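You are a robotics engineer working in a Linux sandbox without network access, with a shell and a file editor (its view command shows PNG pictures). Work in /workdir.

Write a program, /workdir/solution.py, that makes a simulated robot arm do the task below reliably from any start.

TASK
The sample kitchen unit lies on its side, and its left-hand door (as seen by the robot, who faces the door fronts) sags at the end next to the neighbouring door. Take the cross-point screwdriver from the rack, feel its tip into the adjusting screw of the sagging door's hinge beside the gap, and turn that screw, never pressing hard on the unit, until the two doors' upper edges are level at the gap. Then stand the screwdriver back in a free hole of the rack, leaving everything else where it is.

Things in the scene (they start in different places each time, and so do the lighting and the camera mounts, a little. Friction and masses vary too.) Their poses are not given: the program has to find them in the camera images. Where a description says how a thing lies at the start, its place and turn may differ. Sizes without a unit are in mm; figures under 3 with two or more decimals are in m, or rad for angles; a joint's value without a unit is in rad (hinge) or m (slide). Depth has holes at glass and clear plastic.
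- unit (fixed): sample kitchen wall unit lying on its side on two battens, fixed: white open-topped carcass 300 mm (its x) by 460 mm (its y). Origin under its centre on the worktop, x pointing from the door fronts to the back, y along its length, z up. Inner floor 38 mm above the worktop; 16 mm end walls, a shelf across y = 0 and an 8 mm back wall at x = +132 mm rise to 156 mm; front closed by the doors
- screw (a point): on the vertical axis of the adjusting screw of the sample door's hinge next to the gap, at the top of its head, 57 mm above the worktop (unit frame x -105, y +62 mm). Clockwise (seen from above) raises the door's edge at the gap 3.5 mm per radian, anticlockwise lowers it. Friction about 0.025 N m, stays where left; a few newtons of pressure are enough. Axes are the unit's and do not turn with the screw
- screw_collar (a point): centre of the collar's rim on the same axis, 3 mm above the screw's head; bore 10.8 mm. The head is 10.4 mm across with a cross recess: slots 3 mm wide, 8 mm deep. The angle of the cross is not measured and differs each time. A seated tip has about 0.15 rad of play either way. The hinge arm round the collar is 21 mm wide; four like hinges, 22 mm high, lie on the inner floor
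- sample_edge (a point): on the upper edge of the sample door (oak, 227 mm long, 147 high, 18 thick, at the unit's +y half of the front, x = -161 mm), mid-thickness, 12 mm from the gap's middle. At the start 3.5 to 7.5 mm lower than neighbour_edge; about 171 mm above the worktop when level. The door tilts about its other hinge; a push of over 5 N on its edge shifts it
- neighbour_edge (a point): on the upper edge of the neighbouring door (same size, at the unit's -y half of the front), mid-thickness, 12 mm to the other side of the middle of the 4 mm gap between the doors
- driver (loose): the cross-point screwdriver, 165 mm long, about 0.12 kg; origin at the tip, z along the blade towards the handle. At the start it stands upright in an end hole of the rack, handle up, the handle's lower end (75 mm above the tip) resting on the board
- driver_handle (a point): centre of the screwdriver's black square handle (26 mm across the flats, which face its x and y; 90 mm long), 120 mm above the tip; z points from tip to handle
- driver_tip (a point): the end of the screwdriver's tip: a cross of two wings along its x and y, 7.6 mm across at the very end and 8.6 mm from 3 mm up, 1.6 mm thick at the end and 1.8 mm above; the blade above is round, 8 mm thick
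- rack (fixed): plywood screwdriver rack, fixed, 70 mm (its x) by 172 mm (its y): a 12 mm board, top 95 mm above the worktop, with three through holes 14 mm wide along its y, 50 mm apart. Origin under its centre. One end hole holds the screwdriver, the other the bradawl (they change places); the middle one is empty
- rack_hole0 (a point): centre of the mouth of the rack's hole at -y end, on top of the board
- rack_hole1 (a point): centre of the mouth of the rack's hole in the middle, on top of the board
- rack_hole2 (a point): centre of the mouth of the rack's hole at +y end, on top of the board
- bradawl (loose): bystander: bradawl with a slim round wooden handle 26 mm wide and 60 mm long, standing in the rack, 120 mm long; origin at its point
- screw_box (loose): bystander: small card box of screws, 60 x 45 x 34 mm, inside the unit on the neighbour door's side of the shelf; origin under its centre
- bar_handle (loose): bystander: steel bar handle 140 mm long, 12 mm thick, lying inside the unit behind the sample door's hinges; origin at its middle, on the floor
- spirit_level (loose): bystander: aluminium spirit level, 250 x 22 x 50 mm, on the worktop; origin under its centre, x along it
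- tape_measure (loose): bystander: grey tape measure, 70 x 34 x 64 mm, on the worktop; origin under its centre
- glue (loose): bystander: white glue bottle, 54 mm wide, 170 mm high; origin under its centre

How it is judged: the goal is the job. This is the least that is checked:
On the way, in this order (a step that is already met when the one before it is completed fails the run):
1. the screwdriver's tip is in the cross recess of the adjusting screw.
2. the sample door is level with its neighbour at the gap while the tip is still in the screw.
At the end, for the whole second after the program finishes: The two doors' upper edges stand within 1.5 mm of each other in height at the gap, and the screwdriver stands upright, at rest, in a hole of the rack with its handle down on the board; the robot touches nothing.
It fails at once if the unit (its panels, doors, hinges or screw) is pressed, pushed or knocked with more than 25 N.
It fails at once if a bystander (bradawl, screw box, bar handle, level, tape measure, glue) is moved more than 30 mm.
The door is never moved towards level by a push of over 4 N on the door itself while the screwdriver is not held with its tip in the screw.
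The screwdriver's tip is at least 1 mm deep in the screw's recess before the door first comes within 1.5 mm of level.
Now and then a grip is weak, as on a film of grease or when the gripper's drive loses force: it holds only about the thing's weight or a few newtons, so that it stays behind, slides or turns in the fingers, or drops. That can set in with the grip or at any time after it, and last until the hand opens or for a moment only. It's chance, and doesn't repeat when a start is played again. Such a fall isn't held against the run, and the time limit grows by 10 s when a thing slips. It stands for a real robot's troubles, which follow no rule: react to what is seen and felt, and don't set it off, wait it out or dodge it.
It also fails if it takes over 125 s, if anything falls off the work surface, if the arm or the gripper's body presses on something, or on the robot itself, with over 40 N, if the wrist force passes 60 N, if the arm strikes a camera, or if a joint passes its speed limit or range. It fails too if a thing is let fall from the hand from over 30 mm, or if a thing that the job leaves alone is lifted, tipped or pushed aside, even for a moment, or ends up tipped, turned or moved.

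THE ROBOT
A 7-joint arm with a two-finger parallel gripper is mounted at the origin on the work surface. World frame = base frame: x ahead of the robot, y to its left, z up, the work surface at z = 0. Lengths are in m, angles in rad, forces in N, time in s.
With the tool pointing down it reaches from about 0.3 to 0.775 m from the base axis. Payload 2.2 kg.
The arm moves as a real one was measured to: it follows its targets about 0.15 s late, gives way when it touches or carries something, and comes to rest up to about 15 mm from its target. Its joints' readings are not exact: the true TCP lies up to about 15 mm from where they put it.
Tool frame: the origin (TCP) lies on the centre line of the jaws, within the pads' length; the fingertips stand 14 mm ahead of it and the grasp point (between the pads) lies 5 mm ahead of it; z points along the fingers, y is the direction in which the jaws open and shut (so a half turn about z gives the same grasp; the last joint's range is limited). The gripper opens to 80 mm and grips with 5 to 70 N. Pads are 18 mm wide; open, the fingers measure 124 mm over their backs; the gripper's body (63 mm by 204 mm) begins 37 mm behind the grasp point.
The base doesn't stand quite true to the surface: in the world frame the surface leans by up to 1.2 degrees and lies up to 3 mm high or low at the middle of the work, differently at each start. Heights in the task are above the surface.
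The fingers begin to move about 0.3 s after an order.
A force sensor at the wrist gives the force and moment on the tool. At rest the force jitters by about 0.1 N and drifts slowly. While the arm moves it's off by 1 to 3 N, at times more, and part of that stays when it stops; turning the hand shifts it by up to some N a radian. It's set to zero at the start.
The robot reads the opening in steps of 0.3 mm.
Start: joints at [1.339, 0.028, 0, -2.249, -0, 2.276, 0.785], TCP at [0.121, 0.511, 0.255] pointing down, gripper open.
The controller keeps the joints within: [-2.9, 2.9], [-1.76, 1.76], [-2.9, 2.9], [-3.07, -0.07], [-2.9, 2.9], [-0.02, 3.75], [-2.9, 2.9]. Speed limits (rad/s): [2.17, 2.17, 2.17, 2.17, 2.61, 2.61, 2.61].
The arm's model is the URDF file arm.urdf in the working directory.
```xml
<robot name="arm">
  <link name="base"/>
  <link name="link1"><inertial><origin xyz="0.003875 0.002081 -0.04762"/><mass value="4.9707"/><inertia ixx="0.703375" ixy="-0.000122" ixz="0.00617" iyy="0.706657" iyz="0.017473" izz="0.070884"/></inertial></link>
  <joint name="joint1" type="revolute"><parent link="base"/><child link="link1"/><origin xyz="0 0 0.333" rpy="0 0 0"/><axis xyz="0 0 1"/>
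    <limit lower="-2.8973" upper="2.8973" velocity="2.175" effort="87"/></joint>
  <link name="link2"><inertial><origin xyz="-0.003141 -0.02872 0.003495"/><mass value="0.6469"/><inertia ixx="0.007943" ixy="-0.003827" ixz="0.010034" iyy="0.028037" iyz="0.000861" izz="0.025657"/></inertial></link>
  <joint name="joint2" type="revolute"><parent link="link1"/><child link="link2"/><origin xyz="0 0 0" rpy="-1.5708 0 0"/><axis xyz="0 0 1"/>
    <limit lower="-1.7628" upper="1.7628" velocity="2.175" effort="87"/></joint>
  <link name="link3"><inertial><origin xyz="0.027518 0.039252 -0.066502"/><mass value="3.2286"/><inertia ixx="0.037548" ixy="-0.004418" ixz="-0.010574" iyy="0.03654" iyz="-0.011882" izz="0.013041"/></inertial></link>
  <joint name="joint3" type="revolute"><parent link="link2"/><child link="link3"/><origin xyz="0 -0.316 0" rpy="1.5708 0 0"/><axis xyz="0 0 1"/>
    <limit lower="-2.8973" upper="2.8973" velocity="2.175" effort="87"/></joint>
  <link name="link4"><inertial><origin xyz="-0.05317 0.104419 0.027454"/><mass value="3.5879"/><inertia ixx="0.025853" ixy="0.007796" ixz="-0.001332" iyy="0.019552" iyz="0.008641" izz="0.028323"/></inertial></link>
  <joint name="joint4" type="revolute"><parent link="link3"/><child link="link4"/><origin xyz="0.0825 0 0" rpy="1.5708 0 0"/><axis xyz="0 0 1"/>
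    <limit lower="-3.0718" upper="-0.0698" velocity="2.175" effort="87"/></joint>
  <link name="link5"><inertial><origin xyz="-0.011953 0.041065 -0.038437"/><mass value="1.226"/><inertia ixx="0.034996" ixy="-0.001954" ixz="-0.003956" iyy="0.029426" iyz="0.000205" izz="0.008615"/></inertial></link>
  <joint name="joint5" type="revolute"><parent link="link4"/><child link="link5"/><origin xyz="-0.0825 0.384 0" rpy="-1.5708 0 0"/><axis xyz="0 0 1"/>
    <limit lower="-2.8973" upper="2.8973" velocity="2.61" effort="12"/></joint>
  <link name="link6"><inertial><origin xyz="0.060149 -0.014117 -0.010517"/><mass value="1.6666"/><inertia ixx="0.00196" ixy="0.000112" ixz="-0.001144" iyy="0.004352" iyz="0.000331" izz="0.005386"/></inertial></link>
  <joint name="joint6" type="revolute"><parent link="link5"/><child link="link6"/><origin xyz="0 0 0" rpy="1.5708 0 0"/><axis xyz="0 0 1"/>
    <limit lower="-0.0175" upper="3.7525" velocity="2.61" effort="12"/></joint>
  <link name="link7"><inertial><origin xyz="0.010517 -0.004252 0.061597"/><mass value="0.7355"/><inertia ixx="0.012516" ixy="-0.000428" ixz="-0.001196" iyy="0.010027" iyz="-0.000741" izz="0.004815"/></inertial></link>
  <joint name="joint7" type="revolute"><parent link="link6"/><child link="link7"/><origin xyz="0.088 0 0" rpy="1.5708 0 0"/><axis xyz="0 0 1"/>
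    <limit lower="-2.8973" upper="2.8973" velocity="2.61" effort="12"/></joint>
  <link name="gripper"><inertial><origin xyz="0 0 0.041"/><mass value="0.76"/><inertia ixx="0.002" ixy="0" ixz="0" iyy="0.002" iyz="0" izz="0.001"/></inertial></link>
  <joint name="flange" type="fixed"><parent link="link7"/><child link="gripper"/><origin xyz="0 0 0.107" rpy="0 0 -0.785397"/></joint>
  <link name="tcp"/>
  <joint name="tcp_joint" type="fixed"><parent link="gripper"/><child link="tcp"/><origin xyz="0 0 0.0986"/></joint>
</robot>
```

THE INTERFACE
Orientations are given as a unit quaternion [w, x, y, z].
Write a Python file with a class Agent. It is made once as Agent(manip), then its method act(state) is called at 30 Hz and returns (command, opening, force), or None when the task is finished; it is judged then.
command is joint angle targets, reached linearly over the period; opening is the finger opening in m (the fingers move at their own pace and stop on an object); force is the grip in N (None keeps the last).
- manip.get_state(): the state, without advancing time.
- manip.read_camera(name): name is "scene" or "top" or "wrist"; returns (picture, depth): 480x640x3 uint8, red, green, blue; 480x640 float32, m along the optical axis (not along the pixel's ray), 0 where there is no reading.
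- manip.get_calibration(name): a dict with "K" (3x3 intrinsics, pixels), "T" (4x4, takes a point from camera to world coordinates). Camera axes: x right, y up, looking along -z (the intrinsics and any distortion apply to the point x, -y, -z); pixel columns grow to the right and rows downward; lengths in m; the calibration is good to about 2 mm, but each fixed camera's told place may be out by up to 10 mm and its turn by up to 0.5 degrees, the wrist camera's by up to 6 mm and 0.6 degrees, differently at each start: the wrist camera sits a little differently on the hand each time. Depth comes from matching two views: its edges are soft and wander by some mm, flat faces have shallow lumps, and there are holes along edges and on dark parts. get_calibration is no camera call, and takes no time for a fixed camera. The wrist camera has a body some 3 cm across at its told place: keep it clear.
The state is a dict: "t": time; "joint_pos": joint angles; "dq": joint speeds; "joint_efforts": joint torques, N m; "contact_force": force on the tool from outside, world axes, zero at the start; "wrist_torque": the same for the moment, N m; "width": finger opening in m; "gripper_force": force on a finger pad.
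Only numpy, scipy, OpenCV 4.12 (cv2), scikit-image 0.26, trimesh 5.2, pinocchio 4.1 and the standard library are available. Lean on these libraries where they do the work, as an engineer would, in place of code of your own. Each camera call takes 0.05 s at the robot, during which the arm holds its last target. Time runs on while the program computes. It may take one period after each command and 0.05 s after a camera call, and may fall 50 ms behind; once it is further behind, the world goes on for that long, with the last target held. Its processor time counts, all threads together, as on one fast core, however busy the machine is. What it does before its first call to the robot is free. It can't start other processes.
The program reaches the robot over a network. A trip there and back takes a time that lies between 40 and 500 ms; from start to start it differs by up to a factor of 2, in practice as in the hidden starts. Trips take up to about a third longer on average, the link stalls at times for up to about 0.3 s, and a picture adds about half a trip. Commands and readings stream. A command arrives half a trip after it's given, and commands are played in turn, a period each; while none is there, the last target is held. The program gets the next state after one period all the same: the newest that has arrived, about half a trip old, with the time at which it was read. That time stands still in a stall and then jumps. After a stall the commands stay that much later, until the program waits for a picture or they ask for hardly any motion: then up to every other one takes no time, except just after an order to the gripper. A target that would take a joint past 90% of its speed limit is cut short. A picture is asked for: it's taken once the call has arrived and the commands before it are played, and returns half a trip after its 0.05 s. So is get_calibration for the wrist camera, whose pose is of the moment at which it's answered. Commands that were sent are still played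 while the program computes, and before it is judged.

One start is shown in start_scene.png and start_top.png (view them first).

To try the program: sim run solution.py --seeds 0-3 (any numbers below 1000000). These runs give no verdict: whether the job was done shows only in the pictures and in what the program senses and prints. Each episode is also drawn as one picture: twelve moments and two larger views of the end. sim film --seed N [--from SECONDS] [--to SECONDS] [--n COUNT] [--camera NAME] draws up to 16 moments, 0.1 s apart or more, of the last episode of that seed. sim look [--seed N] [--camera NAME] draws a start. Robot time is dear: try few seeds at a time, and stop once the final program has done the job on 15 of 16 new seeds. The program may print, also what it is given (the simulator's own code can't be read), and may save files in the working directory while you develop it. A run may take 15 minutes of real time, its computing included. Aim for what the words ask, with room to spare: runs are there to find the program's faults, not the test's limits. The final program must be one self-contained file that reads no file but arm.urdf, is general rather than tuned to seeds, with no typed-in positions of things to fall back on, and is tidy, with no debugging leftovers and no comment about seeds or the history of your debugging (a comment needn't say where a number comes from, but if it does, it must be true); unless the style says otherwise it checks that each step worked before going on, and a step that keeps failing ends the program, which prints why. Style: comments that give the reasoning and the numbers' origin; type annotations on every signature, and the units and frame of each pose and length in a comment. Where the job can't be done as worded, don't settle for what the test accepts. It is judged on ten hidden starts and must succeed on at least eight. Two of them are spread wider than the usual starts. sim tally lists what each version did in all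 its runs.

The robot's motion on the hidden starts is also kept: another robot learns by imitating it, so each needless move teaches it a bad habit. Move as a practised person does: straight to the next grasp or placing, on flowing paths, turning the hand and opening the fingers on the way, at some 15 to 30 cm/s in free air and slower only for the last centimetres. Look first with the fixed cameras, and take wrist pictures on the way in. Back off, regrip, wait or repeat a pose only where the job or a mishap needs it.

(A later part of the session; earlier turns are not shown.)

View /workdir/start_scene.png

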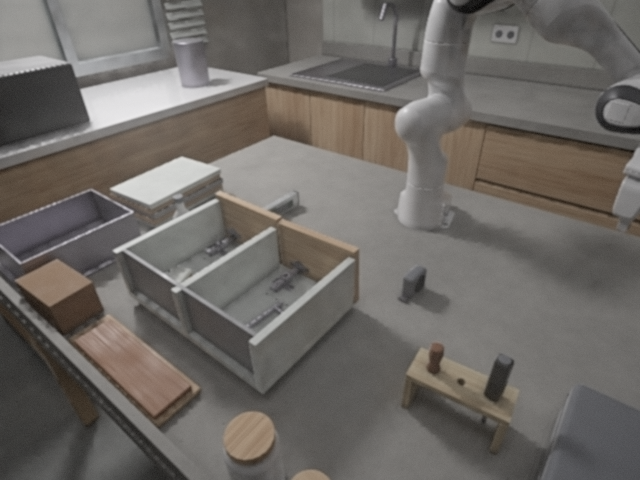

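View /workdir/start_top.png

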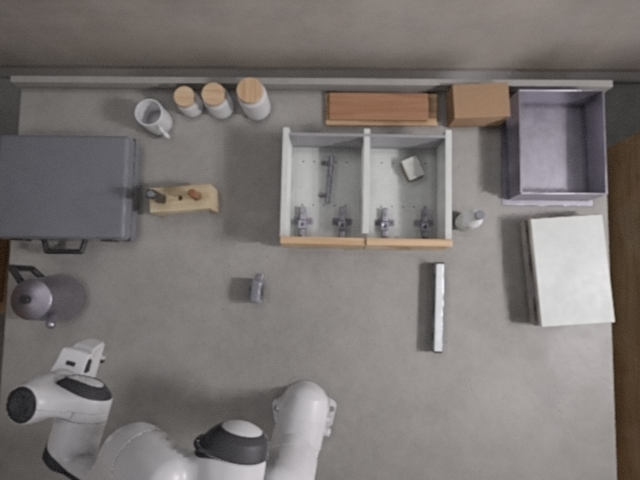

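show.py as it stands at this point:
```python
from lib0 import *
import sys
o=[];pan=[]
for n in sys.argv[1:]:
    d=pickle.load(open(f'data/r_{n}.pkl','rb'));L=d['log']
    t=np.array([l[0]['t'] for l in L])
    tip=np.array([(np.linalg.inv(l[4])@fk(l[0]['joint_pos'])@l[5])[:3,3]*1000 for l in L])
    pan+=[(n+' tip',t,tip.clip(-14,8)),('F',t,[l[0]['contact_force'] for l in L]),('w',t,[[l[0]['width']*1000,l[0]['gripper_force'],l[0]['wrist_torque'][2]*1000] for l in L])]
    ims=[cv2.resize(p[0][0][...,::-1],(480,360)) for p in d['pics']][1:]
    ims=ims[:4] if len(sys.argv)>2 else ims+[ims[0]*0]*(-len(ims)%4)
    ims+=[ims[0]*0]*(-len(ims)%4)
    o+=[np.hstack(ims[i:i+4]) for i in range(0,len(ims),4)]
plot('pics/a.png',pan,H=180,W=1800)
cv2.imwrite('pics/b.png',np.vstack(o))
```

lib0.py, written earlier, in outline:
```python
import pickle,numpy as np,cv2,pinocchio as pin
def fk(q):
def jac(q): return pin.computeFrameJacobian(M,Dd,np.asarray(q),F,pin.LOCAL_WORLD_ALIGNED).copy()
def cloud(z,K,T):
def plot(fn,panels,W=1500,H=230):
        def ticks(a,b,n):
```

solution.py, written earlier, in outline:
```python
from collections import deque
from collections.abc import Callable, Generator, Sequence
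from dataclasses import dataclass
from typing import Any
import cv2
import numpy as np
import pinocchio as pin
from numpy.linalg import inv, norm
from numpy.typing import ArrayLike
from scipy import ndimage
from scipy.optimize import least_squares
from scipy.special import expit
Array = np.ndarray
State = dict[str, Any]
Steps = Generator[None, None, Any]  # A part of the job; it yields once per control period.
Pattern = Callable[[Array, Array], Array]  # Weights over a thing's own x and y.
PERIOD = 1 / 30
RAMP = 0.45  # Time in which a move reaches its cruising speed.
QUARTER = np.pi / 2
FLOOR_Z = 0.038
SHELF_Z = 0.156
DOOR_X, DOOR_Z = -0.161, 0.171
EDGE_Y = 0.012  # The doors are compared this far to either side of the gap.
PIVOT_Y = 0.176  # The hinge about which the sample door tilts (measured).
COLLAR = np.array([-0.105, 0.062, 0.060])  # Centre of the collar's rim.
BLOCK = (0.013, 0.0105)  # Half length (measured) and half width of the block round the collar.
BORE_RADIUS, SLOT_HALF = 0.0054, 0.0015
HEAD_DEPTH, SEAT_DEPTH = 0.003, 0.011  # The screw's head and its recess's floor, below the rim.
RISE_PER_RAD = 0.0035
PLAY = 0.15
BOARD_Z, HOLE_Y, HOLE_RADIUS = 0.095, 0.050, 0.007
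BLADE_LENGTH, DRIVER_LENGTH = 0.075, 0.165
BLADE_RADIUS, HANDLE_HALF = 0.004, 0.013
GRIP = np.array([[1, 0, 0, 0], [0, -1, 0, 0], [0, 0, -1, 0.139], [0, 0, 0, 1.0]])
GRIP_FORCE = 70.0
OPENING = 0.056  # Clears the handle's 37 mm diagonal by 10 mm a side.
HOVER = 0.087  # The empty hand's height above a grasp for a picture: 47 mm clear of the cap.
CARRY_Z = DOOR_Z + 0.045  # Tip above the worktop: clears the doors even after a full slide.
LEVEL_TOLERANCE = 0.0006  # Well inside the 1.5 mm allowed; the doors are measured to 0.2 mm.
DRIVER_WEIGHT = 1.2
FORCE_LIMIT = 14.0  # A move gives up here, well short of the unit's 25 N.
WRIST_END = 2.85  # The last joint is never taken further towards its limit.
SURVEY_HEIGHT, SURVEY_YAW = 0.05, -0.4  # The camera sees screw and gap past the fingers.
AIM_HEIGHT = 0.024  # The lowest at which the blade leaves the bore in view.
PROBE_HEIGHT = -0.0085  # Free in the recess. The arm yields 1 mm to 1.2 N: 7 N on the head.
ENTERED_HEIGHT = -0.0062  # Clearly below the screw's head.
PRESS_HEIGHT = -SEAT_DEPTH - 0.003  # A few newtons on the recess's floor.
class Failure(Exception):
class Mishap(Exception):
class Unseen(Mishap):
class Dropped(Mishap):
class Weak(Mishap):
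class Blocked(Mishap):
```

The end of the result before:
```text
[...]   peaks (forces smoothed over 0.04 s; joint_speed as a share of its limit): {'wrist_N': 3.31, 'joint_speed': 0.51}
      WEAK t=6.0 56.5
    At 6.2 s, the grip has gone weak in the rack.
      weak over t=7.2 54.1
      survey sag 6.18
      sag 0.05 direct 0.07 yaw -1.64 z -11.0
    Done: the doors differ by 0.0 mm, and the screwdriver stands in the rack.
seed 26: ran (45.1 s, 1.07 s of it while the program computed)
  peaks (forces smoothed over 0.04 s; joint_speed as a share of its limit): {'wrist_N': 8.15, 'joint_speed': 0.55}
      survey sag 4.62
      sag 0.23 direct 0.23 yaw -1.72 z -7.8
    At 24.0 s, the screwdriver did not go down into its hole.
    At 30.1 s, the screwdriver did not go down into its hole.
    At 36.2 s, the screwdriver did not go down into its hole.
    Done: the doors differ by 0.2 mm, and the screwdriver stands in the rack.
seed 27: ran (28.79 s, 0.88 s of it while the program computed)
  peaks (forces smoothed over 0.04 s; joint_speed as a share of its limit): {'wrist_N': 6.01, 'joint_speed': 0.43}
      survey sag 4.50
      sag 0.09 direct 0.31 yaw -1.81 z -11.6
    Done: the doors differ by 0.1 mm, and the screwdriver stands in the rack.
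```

```bash
cd /workdir; python3 show.py 24 26; cat > v.py <<'E'
import pickle,glob
from solution import *
np.set_printoptions(precision=1,suppress=True,linewidth=190)
def parts(view,tool):
    points = inside(view.points(tool), (0, 0, 0.085), (0.07, 0.012, 0.095))
    flat = inside(points, (0.013, 0, 0.02), (0.025, 0.005, 0.025))
    slope, front = least_squares(lambda p: np.polyval(p, flat[:, 2]) - flat[:, 0],(0, np.median(flat[:, 0])), loss="soft_l1", f_scale=0.0005).x
    grip = pose((front - HANDLE_HALF * np.hypot(1, slope), 0, 0), (0, np.arctan(slope), 0)) @ GRIP
    ramp = inside(transform(inv(grip), points), (0.0085, 0, 0.058), (0.003, 0.003, 0.035))
    eye = (inv(tool @ grip) @ view.camera)[:3, 3]
    al = eye[2] + (ramp[:, 2] - eye[2]) * (0.0085 - eye[0]) / (ramp[:, 0] - eye[0])
    return (np.median(al)-.071)*1000,slope*1000,len(ramp),transform(inv(grip),points)
o=[]
for n in list(range(16))+list(range(20,28)):
    d=pickle.load(open(f'data/r_{n}.pkl','rb'));r=[]
    for p in d['pics']:
        if p[3]['width']<.03:
            v=View(*p[0]);a=parts(v,v.camera@inv(d['X']));r.append(a[:3])
    r=np.array(r);print(n,r[:,0],r[:,1],r[:,2])
    if n in(26,25,0):
        from lib0 import sc
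        q=a[3];o.append(sc(q[abs(q[:,1])<.003],0,2,1,[0,0,.07],-.003,.003,8))
cv2.imwrite('pics/c.png',np.hstack(o))
for n in list(range(16))+list(range(20,28)):
    d=pickle.load(open(f'data/r_{n}.pkl','rb'));P=[p for p in d['pics'] if p[3]['width']<.03]
    v=View(*P[0][0]);c=P[1][1];print(n,(door_top(v,c,1)[:,0]*1000).round(),(door_top(v,c,-1)[:,0]*1000).round())
E
python3 v.py
```

View /workdir/pics/b.png

View /workdir/pics/c.png

```text
0 [1.1 0.9 1.  0.9] [ 0.5 -0.6  0.6 -0.5] [58. 60. 58. 52.]
1 [-1.0691 -1.139  -1.751  -1.8515] [1.8579 2.3394 3.6904 2.1706] [48. 47. 50. 37.]
2 [ 1.5277 -0.5168  1.2788  1.2635] [12.8262  9.3578  8.845   9.1059] [54. 41. 54. 52.]
3 [-1.0808 -1.3577 -0.7138 -0.8742] [5.0818 2.9467 3.0524 5.5396] [49. 55. 60. 51.]
4 [-13.0807 -12.7657 -11.9953 -13.2216] [6.4122 4.7667 5.2537 5.1494] [60. 52. 57. 58.]
5 [-0.8029 -1.5729 -0.8989 -1.635 ] [ 5.646   7.2489  4.8317 -0.5074] [60. 43. 47. 56.]
6 [-0.169  -0.2323 -0.7113  0.1052] [-1.0279 -1.8724  0.3304  1.0967] [55. 54. 56. 67.]
7 [-0.9351 -0.8389 -0.8032 -0.8971] [-2.6451 -1.4455 -3.3183 -2.7415] [55. 54. 57. 51.]
8 [-0.0722 -0.0179 -0.3184  0.0045] [10.0644 11.2716  7.8821 10.4472] [53. 50. 37. 56.]
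9 [1.3049 1.1741 0.3831 0.2641] [5.9466 5.0896 4.426  3.8163] [53. 54. 52. 48.]
10 [ 0.5081  0.6413 -0.0947  0.7506] [4.8107 7.0213 7.6023 7.5523] [49. 52. 48. 54.]
11 [ -0.4672  -0.558   -0.2835 -11.6597] [ -4.7933  -5.054  -25.1747  24.3257] [51. 51. 58. 52.]
12 [ -1.3113  -1.1882  -0.5705 -11.9876] [ 5.7649  7.4671  4.775  19.0217] [50. 48. 60. 43.]
13 [-0.4991 -0.3416 -0.2007 -0.374 ] [3.1361 4.7272 5.2212 4.2968] [46. 50. 56. 52.]
14 [  0.1354   0.1768   0.3913 -12.2179] [ 2.8332  3.4516  5.809  14.8125] [54. 55. 59. 41.]
15 [-1.2666 -0.9484 -2.0362 -1.2131 -1.5479 -1.644  -1.0505] [ 2.2639  4.7232  3.1767  2.8819 -0.0405  5.4723  3.8385] [65. 66. 60. 64. 73. 61. 60.]
20 [-0.4117 -1.4548 -0.7403 -1.2054] [3.5752 1.9784 0.2161 2.7999] [67. 58. 59. 64.]
21 [ 0.168   0.2725  0.085  -0.4913] [-1.5484  0.0265 -3.306  -0.0454] [67. 62. 64. 63.]
22 [-0.3521 -0.5787  0.1714 -0.3438] [ 4.2644  1.771  -0.0008  2.6018] [66. 62. 63. 67.]
23 [-0.1927 -0.3925 -0.527  -0.8411] [ 1.9179 -0.6122 -2.2777  2.5604] [66. 52. 60. 50.]
24 [-1.2803 -2.1392 -1.8969 -1.8132 -1.7866] [2.1834 3.0834 0.7475 4.1208 4.5806] [49. 49. 40. 51. 54.]
25 [-0.7175 -0.8804 -0.2852 -0.6528] [1.9914 0.2187 4.9561 1.036 ] [63. 60. 62. 62.]
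26 [ 0.3855 -2.9352 -2.9057 -2.7881 -2.6969 -2.5895 -3.4838] [ 3.7033 15.1302 14.3521 15.0002 16.4336 16.9446 16.6685] [52. 64. 64. 61. 60. 68. 69.]
27 [-0.9488  0.0892 -1.0017 -0.475 ] [2.4936 3.2998 1.3414 5.4205] [58. 65. 57. 57.]
0 [ 12.  22.  49. 152. 162. 172. 182. 192. 202.] [-12. -22. -32. -39.]
1 [ 12.  22. 163. 172. 182. 192. 202.] [-12. -22. -32. -42.]
2 [ 12.  22.  41. 172. 182. 192. 202.] [-12. -22. -32. -40.]
3 [ 12.  22. 172. 182. 192. 202.] [-12. -22. -32. -42.]
4 [ 12.  22.  40. 182. 192. 202.] [-12. -22. -32. -41.]
5 [ 12.  22. 182. 192. 202.] [-12. -22. -32. -40.]
6 [ 12.  22.  32. 172. 182. 192. 202.] [-12. -22. -31.]
7 [ 12.  22.  32.  50. 183. 202.] [-12. -22. -31.]
8 [ 12.  22.  41. 192. 202.] [-12. -22. -32. -40.]
9 [ 12.  22.  41. 163. 172. 182. 192. 202.] [-12. -22. -32.]
10 [ 12.  22.  32.  50. 182. 192. 202.] [-12. -22. -32. -41.]
11 [ 12.  22.  32.  50. 163. 182. 192. 202.] [-12. -22. -32. -39.]
12 [ 12.  22.  40. 182. 192. 202.] [-12. -22. -32. -39.]
13 [ 12.  22. 172. 182. 192. 202.] [-12. -22. -32.]
14 [ 12.  22. 172. 182. 192. 202.] [-12. -22. -32. -40.]
15 [ 12.  22. 202.] [-12. -22. -32. -40.]
20 [ 12.  22. 182. 192. 202.] [-12. -22. -32. -39.]
21 [ 12.  22. 182. 192. 202.] [-12. -22. -32. -39.]
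22 [ 12.  22. 182. 192. 202.] [-12. -22. -32. -40.]
23 [ 12.  22.  32.  42. 172. 182. 192. 202.] [-12. -22. -32.]
24 [12. 22.] [-12. -22. -32. -42.]
25 [ 12.  22.  32.  41. 184. 192. 202.] [-12. -22. -32. -40.]
26 [ 12.  22.  32. 172. 182. 192. 202.] [-12. -22. -32. -40.]
27 [ 12.  22.  32. 192. 202.] [-12. -22. -31.]
```

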